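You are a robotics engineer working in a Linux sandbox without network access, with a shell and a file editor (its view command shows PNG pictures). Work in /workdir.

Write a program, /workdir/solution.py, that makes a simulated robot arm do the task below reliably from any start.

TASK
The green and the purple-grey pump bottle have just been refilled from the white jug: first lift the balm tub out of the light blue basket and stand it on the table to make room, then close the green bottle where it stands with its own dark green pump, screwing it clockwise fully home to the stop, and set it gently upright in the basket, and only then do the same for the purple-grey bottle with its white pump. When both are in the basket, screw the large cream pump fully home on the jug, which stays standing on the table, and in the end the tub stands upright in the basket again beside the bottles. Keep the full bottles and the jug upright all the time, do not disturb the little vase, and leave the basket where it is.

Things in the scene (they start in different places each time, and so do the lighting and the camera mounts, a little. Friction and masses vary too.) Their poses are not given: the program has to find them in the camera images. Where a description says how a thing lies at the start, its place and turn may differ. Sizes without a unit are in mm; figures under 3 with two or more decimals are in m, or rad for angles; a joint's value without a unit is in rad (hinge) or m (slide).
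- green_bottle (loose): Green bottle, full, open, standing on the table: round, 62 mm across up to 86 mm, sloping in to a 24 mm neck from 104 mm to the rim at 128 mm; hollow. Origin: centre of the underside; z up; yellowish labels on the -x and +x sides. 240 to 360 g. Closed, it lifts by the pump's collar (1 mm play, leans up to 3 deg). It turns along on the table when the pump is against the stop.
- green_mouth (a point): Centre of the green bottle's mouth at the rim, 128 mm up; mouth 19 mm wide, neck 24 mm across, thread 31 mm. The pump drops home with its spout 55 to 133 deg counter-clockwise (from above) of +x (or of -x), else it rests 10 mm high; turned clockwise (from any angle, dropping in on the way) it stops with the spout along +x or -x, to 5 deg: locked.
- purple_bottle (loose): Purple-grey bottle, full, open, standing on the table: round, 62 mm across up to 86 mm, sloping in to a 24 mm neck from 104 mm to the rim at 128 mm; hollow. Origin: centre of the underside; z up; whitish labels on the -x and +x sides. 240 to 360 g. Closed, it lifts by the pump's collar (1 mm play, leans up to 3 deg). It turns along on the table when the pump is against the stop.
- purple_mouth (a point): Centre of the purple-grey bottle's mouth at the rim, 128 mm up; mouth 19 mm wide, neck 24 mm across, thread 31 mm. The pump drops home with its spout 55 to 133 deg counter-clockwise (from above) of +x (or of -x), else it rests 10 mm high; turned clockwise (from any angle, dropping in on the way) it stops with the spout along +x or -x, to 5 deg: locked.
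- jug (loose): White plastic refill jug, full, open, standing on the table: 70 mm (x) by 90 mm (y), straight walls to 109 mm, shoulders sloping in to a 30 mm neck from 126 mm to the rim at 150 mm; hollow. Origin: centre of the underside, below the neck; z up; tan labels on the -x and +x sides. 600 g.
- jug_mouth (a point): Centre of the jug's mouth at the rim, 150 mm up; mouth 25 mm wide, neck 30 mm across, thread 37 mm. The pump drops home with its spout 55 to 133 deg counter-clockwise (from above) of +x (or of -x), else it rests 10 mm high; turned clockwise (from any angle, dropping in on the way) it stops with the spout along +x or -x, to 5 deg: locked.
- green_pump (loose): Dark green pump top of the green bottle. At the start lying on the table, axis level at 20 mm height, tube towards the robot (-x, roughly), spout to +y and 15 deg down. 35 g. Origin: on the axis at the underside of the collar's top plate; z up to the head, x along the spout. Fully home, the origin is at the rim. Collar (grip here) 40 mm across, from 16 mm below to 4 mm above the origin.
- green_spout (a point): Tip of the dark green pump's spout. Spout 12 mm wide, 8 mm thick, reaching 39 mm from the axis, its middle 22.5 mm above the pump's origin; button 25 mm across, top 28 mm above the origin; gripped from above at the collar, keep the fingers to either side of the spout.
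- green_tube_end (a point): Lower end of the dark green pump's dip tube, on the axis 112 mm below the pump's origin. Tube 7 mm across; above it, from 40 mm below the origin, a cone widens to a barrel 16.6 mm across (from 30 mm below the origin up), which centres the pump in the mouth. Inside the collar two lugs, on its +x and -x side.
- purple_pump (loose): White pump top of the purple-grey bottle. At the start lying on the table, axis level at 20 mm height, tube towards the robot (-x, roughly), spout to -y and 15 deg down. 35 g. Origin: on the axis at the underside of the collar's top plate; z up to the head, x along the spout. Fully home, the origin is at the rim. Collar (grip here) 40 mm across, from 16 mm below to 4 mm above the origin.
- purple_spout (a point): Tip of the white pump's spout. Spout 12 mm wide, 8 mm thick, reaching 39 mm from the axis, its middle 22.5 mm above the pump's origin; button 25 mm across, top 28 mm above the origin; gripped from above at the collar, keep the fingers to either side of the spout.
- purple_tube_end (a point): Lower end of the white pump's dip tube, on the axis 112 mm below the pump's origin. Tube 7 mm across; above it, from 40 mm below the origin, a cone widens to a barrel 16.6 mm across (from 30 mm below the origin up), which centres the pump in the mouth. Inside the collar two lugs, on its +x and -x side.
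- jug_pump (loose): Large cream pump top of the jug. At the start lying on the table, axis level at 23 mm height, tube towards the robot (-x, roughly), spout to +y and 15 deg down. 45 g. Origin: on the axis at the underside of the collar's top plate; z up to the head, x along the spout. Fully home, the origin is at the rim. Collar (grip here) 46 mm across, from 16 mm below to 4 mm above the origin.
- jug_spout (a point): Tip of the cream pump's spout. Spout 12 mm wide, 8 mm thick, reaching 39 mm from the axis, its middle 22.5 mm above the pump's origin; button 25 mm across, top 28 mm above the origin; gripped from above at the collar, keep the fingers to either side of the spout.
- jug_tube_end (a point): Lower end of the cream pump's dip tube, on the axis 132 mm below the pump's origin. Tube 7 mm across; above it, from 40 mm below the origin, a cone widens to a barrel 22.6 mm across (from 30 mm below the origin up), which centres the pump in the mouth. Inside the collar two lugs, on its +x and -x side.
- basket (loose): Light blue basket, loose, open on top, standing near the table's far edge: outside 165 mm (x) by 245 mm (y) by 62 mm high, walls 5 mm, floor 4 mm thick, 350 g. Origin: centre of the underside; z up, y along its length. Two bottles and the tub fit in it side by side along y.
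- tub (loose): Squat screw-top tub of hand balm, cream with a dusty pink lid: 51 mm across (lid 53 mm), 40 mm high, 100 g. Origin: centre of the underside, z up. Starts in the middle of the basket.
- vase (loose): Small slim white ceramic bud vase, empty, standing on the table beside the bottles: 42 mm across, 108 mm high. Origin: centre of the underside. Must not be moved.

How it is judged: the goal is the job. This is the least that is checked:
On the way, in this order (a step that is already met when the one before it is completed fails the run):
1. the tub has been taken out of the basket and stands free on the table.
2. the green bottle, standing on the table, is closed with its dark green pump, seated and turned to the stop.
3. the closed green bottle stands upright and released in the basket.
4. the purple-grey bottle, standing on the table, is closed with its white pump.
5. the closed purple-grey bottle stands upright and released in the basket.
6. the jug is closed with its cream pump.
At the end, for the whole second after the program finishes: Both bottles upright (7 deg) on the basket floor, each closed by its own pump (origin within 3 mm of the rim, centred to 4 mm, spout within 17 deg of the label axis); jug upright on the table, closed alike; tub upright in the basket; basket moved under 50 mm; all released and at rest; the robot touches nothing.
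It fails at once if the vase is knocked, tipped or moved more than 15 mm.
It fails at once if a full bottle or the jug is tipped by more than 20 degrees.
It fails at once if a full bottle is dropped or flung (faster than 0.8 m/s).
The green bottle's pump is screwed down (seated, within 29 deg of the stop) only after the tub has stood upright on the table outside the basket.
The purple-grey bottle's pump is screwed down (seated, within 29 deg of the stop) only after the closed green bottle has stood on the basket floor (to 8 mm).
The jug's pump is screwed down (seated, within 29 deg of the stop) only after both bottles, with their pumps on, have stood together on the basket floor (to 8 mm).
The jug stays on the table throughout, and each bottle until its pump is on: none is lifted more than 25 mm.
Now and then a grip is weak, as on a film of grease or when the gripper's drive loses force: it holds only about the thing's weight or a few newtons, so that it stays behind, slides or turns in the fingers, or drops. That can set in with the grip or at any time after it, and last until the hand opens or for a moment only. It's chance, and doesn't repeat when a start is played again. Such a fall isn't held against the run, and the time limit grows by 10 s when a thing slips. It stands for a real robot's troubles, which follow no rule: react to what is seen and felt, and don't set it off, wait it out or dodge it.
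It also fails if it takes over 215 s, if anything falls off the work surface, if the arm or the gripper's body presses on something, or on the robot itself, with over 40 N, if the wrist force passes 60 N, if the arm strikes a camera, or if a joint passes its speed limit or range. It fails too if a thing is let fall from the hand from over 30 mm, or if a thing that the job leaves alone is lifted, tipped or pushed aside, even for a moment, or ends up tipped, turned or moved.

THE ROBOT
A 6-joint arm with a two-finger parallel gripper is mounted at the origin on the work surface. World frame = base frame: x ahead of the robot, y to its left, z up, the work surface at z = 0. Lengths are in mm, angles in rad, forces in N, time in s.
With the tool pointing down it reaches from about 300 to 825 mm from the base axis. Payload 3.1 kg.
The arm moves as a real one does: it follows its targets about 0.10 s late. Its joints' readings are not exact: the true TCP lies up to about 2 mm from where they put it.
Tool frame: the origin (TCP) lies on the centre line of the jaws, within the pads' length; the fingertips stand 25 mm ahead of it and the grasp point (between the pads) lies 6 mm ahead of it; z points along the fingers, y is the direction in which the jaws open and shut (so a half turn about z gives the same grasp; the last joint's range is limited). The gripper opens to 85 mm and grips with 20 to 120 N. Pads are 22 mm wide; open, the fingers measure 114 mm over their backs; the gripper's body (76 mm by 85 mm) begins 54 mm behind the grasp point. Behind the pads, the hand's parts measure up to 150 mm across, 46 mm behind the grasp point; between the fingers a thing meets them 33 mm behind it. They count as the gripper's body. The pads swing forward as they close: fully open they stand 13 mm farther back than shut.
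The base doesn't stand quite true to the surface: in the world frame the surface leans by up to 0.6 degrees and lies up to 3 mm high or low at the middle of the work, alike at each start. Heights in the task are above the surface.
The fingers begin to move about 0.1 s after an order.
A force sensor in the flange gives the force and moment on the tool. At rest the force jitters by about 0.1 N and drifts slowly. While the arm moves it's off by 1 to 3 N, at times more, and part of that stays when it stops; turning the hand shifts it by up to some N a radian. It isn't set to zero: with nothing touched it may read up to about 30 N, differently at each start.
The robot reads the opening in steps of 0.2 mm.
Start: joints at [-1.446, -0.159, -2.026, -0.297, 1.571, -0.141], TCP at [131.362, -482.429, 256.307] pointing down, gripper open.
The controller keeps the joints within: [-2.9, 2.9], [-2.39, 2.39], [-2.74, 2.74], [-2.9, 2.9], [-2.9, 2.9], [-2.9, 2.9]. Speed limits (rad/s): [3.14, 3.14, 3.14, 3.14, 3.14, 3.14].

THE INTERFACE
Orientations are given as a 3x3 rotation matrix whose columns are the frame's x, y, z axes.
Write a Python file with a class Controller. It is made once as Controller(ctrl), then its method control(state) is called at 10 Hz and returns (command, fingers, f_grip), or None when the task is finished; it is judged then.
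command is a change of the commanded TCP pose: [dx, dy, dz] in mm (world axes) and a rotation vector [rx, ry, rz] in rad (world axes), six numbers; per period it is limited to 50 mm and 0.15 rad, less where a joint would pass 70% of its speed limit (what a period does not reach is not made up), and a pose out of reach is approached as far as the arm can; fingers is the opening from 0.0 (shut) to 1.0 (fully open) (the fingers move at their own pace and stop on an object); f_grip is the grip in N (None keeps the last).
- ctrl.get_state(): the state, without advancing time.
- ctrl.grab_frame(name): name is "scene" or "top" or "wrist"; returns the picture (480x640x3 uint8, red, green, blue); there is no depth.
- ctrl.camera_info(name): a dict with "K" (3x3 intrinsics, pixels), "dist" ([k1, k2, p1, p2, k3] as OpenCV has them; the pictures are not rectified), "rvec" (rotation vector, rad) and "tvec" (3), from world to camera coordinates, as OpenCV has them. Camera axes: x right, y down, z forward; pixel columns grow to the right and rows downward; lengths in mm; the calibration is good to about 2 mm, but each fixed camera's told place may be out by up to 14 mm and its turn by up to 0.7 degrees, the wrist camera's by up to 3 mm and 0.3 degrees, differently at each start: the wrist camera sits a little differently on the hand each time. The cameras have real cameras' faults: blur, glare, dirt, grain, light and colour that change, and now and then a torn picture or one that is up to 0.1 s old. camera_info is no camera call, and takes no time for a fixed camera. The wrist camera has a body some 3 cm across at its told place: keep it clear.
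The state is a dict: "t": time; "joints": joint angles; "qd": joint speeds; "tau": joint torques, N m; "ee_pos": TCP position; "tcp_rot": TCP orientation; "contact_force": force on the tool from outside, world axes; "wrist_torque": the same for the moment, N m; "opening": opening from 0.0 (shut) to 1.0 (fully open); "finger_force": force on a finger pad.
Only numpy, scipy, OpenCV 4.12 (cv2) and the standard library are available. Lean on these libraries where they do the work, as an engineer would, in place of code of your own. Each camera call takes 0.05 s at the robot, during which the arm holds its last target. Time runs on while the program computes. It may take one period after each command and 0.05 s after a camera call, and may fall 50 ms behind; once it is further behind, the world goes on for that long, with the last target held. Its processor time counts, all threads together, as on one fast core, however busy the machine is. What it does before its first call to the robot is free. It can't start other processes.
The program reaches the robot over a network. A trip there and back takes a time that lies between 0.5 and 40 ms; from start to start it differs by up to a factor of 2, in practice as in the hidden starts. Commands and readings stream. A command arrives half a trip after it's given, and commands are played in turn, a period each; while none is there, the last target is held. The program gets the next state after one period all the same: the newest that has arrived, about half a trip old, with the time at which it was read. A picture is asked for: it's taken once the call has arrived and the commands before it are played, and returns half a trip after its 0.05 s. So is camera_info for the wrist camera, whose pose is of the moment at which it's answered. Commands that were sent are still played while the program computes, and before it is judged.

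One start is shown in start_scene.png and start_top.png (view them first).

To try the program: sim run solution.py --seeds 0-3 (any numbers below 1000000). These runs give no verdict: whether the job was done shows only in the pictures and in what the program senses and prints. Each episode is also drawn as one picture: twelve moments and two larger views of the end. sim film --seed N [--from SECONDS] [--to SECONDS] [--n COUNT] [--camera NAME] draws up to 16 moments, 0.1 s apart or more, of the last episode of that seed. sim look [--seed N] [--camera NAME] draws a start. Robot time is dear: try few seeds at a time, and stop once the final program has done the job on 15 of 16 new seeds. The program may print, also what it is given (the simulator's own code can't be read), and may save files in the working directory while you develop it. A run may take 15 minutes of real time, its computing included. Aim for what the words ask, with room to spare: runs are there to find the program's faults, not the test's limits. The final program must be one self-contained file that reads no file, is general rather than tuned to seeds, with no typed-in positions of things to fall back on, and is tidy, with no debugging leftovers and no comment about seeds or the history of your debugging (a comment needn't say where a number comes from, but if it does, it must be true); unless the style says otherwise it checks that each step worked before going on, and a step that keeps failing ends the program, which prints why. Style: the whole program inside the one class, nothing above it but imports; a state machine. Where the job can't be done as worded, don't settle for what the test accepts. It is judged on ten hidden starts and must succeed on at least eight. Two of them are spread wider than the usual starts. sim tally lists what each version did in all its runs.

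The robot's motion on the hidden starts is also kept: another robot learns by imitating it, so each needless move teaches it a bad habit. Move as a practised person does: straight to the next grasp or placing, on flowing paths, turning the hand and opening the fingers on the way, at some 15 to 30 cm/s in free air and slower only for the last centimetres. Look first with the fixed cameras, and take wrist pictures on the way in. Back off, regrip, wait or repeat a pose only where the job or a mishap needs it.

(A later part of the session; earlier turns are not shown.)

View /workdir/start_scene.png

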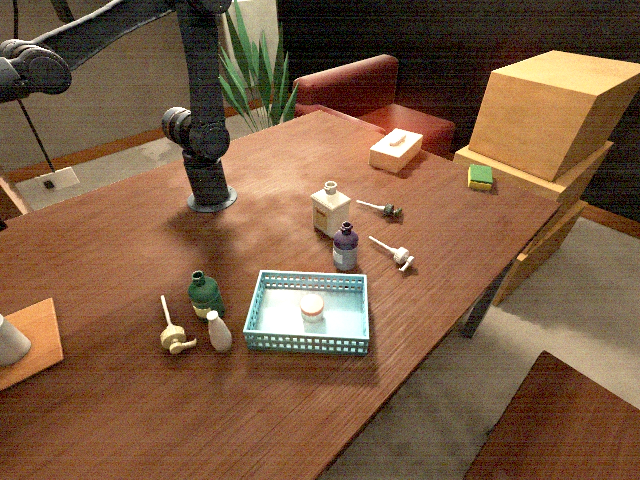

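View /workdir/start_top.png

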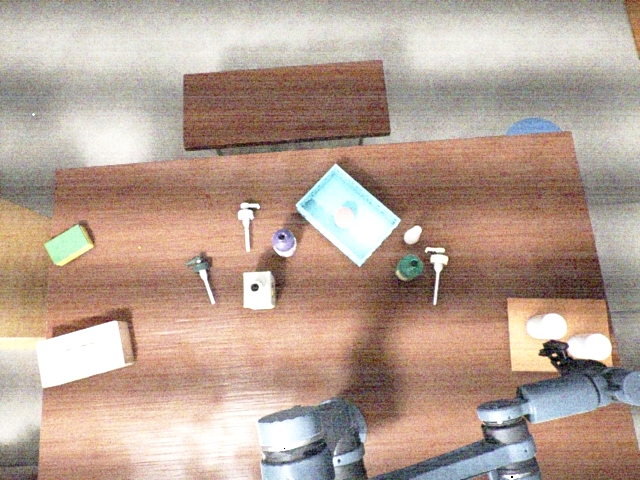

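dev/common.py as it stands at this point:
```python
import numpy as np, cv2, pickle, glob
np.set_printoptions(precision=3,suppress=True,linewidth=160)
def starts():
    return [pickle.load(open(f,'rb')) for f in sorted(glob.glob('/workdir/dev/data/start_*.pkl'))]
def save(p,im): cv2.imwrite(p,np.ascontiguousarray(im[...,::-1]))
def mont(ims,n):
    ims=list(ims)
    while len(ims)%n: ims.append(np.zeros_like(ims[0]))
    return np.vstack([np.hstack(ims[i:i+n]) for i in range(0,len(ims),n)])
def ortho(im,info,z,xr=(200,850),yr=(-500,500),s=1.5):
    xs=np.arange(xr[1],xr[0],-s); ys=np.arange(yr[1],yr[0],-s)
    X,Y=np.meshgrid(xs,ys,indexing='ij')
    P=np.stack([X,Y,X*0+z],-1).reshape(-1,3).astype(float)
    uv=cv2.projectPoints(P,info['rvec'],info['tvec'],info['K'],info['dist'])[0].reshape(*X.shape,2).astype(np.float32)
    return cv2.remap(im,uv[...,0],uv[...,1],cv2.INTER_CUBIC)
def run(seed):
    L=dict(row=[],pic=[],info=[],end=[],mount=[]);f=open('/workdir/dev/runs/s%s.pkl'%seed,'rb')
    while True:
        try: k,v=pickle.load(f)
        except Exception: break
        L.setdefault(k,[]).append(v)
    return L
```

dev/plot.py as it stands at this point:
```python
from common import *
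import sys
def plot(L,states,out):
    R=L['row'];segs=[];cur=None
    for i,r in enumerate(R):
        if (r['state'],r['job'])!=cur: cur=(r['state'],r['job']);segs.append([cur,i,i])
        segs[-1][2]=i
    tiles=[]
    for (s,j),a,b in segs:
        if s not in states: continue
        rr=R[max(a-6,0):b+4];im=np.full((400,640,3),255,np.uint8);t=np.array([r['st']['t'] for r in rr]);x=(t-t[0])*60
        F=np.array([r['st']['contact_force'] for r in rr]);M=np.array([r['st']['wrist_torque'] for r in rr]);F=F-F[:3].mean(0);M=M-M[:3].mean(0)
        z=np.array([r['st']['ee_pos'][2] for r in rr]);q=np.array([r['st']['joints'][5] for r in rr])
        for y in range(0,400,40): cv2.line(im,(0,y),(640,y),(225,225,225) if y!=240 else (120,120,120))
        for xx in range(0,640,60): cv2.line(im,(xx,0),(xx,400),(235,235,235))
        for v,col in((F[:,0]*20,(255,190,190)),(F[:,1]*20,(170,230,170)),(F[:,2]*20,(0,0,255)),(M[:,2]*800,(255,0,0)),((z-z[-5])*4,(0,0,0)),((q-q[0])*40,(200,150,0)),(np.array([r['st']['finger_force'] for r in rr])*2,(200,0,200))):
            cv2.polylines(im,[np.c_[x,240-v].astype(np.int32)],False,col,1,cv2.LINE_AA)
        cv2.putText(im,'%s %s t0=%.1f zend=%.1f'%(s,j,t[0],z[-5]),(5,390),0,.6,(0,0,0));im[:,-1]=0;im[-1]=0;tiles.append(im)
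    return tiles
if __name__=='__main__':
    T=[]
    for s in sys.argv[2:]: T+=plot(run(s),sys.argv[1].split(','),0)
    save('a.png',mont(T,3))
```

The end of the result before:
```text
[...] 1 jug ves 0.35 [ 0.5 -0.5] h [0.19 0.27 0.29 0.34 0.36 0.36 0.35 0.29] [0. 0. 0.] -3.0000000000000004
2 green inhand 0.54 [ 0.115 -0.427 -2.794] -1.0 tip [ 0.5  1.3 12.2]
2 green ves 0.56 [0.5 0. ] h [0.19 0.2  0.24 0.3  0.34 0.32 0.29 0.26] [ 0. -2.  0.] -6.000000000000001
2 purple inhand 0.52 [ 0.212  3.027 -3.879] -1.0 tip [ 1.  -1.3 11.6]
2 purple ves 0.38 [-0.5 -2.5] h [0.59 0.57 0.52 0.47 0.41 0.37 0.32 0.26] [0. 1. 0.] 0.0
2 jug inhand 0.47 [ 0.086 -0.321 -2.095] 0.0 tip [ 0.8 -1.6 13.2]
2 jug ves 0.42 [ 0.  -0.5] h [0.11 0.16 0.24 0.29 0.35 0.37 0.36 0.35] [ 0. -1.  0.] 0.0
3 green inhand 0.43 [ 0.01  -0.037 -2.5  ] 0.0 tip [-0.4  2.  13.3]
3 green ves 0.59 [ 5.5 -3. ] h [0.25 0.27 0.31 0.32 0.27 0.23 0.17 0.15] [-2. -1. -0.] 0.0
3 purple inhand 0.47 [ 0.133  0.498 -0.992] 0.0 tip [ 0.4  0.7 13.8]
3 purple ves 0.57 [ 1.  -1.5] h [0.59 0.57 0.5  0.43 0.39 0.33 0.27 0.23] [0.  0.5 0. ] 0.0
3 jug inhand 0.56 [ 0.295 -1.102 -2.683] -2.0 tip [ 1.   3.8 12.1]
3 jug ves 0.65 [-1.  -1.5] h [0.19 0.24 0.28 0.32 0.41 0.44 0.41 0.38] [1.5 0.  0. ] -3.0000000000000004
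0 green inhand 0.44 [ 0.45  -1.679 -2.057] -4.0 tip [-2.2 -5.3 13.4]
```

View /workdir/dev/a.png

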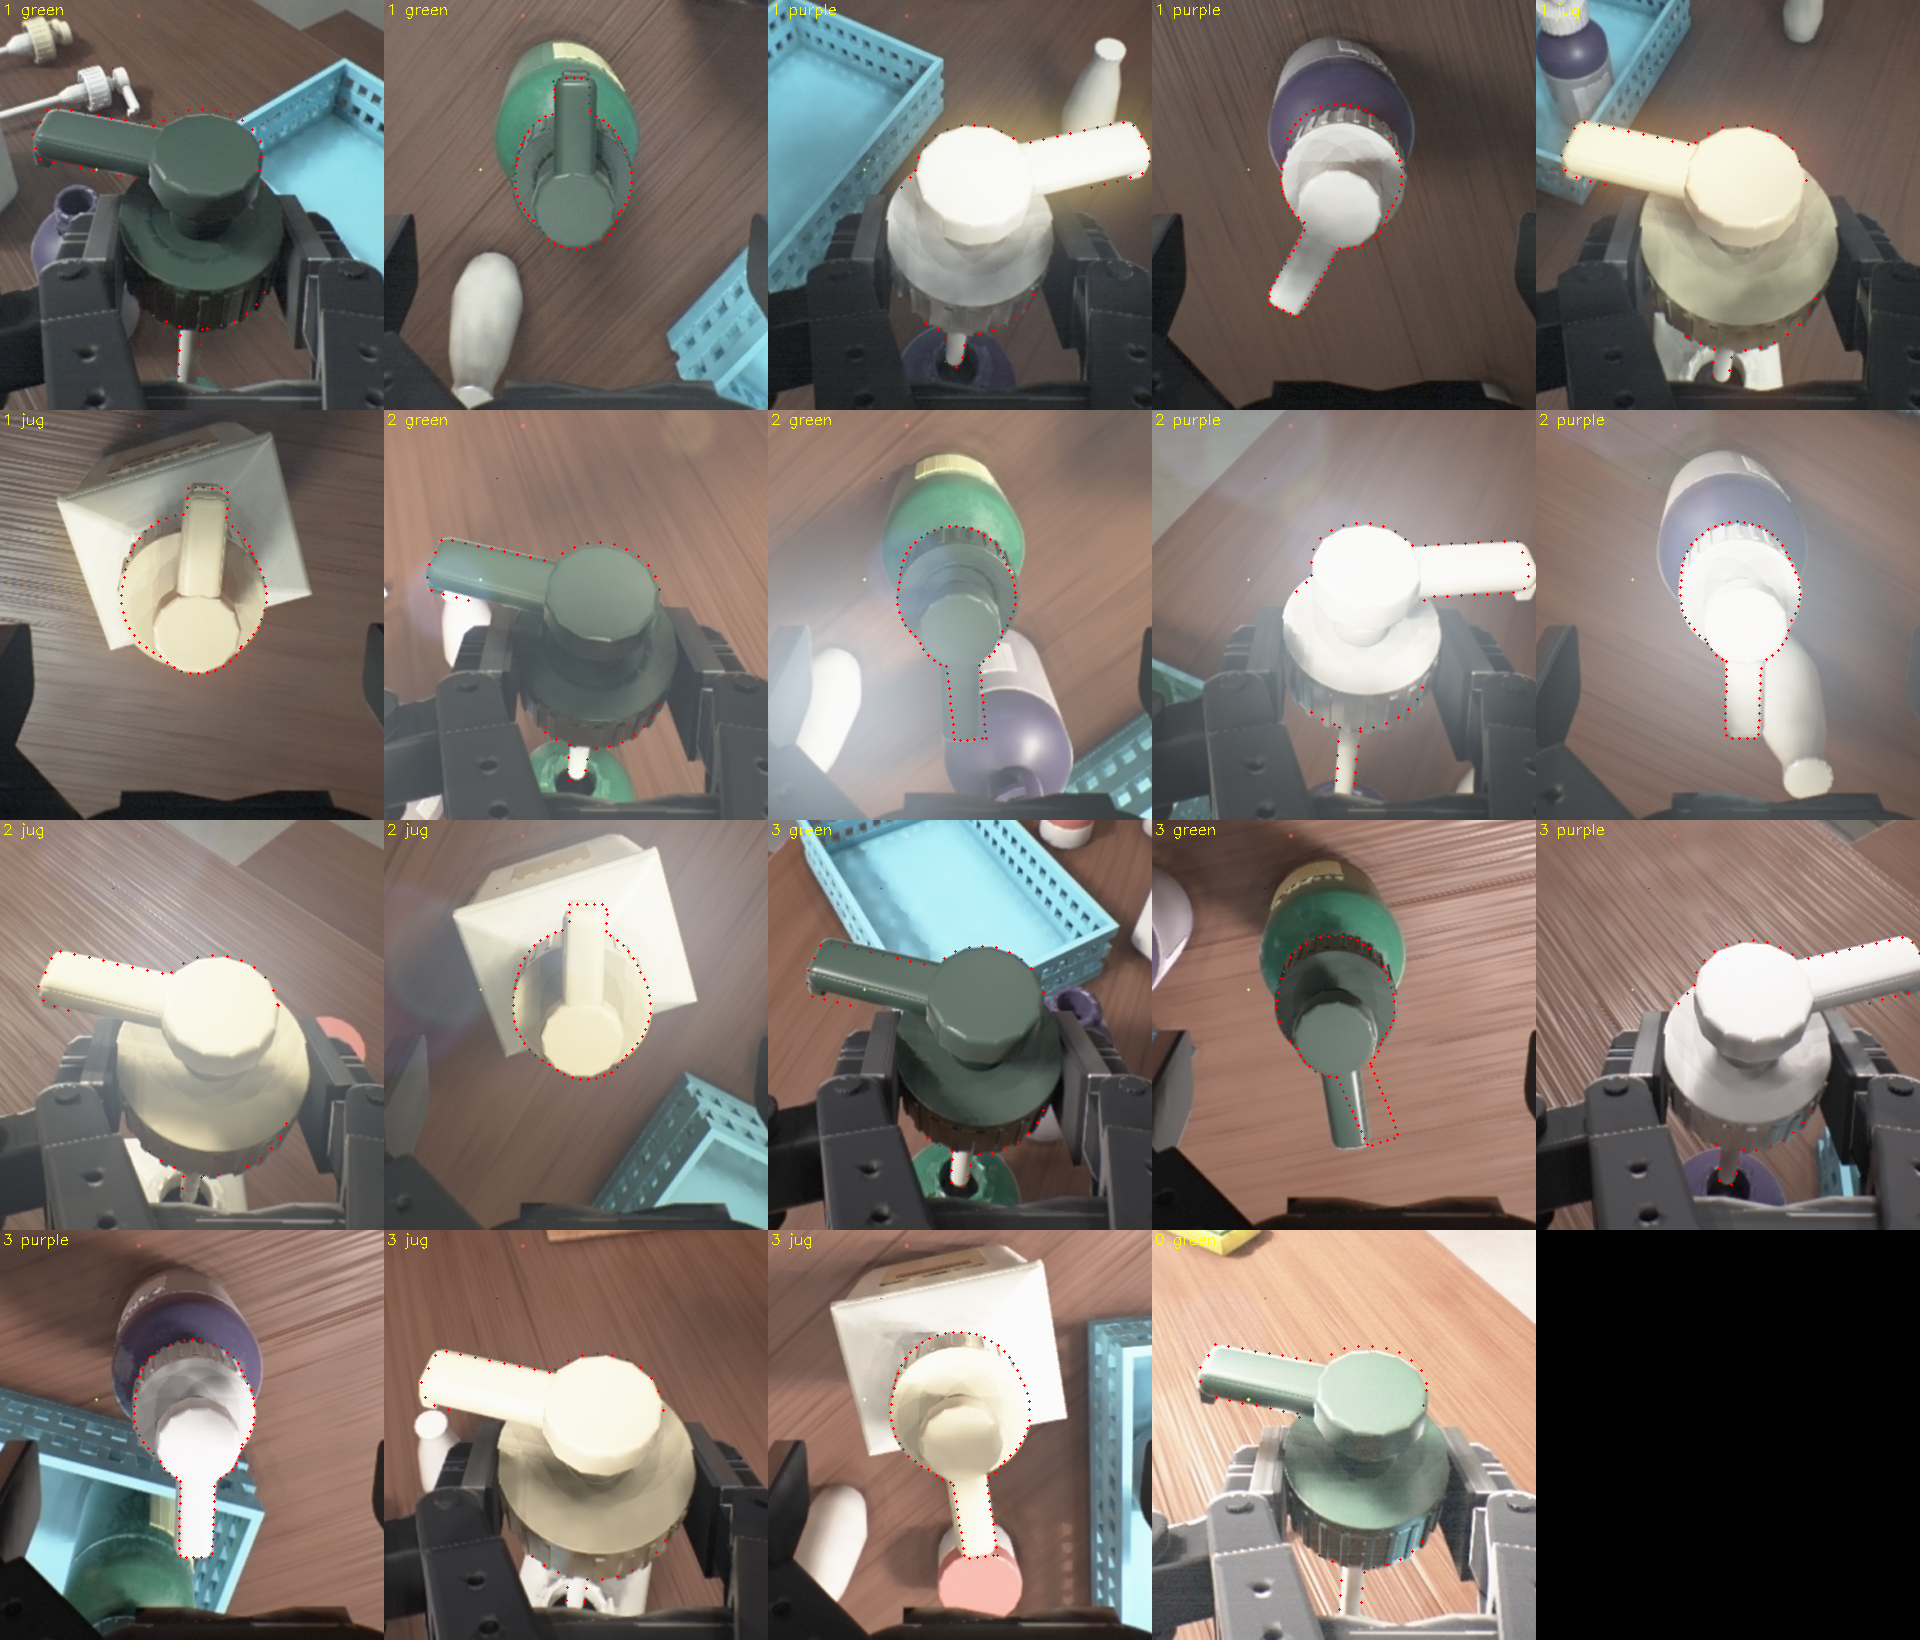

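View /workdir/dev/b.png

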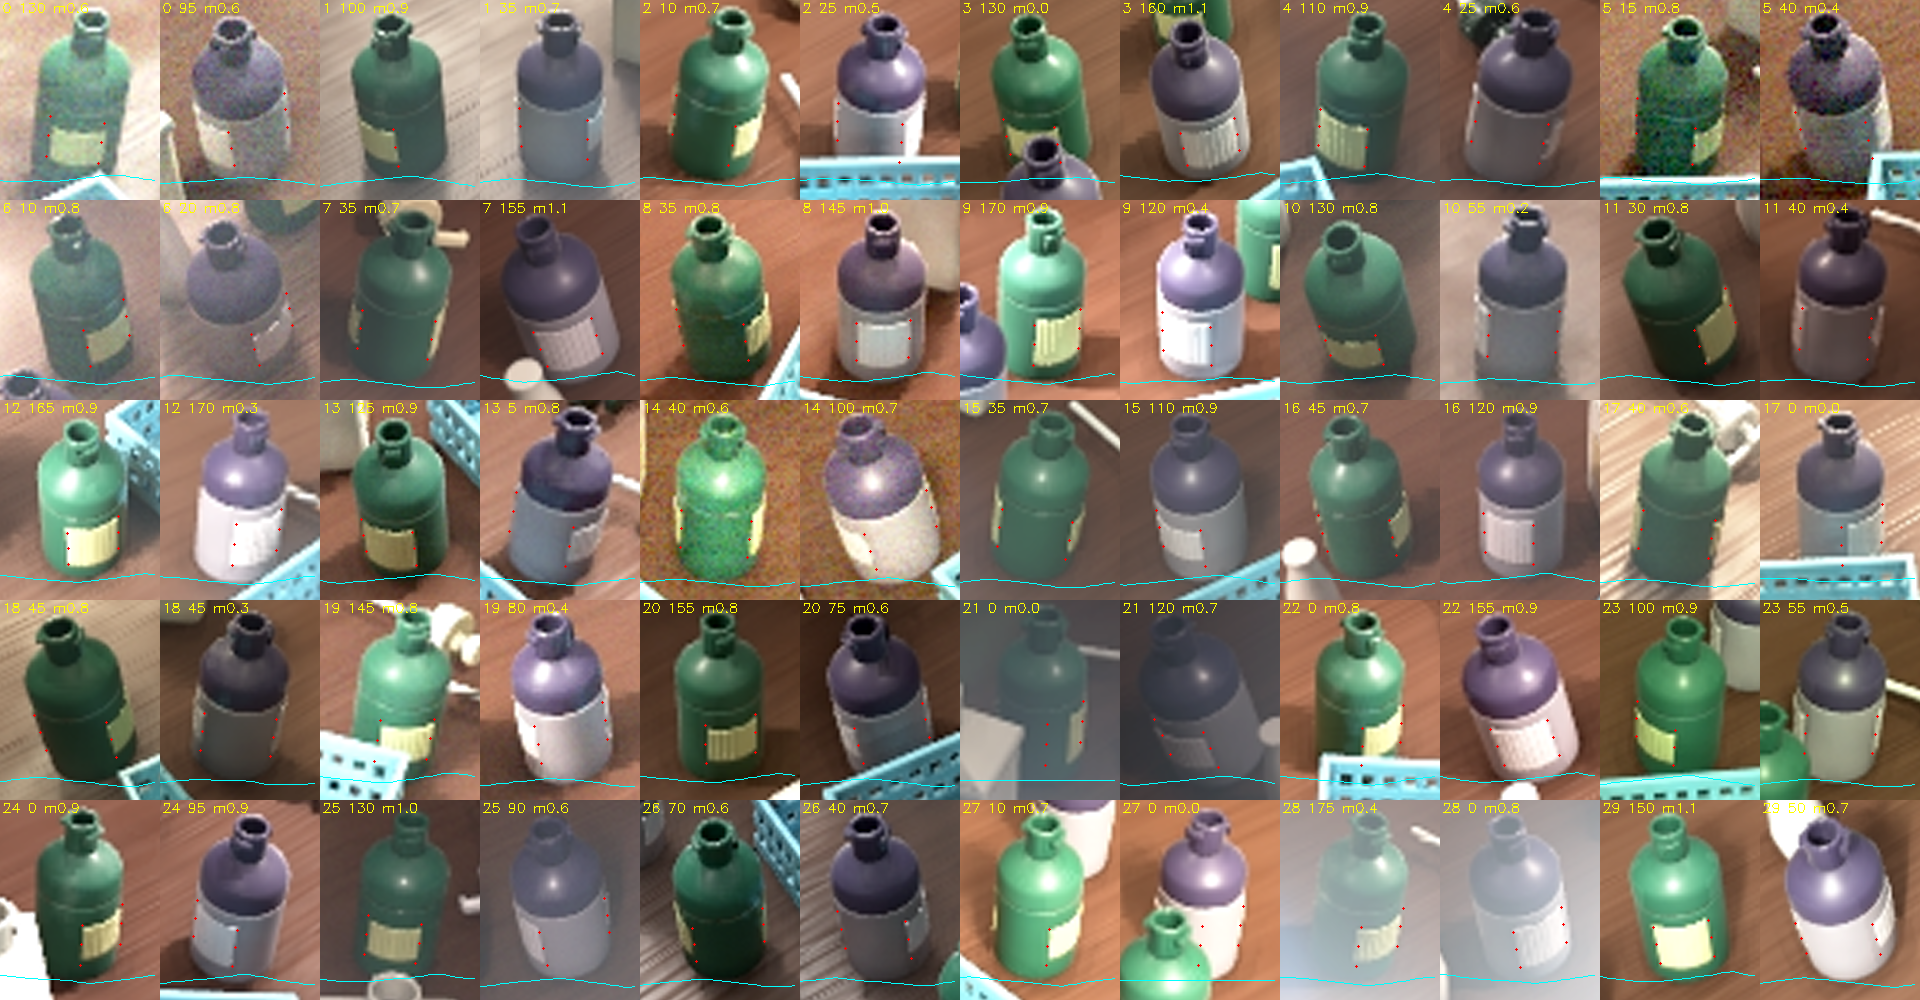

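```bash
cd /workdir/dev; cat > t10.py <<'E'
from common import *
T=[]
for i,d in enumerate(starts()):
    for n in('top','scene'):
        F=[cv2.GaussianBlur(f.astype(np.float32).mean(2),(0,0),2) for f in d[n]];G=[cv2.Sobel(f,-1,1,0) for f in F];m=np.median(G,0)
        for k in range(3):
            e=np.abs(G[k]-m).mean(1)/np.abs(m).mean(1);e=np.convolve(e,np.ones(9)/9,'same')
            if e.max()>.7: print(i,n,k,e.max().round(2),(e>.5).sum(),np.flatnonzero(e>.5)[[0,-1]]);T.append(d[n][k])
if T: save('b.png',mont(T[:6],3))
E
python3 t10.py; python3 plot.py stow,place_tub 2 3 1
```

View /workdir/dev/a.png

```text
6 top 2 0.71 62 [  3 159]
11 top 0 1.65 99 [ 44 439]
11 top 1 0.75 29 [167 368]
13 top 0 0.84 89 [  2 159]
13 top 1 0.87 83 [  2 162]
13 top 2 0.83 90 [  2 161]
18 top 0 1.22 13 [ 0 12]
25 top 0 1.01 62 [ 1 62]
25 top 1 1.06 70 [ 0 69]
25 top 2 0.97 63 [ 0 62]
```

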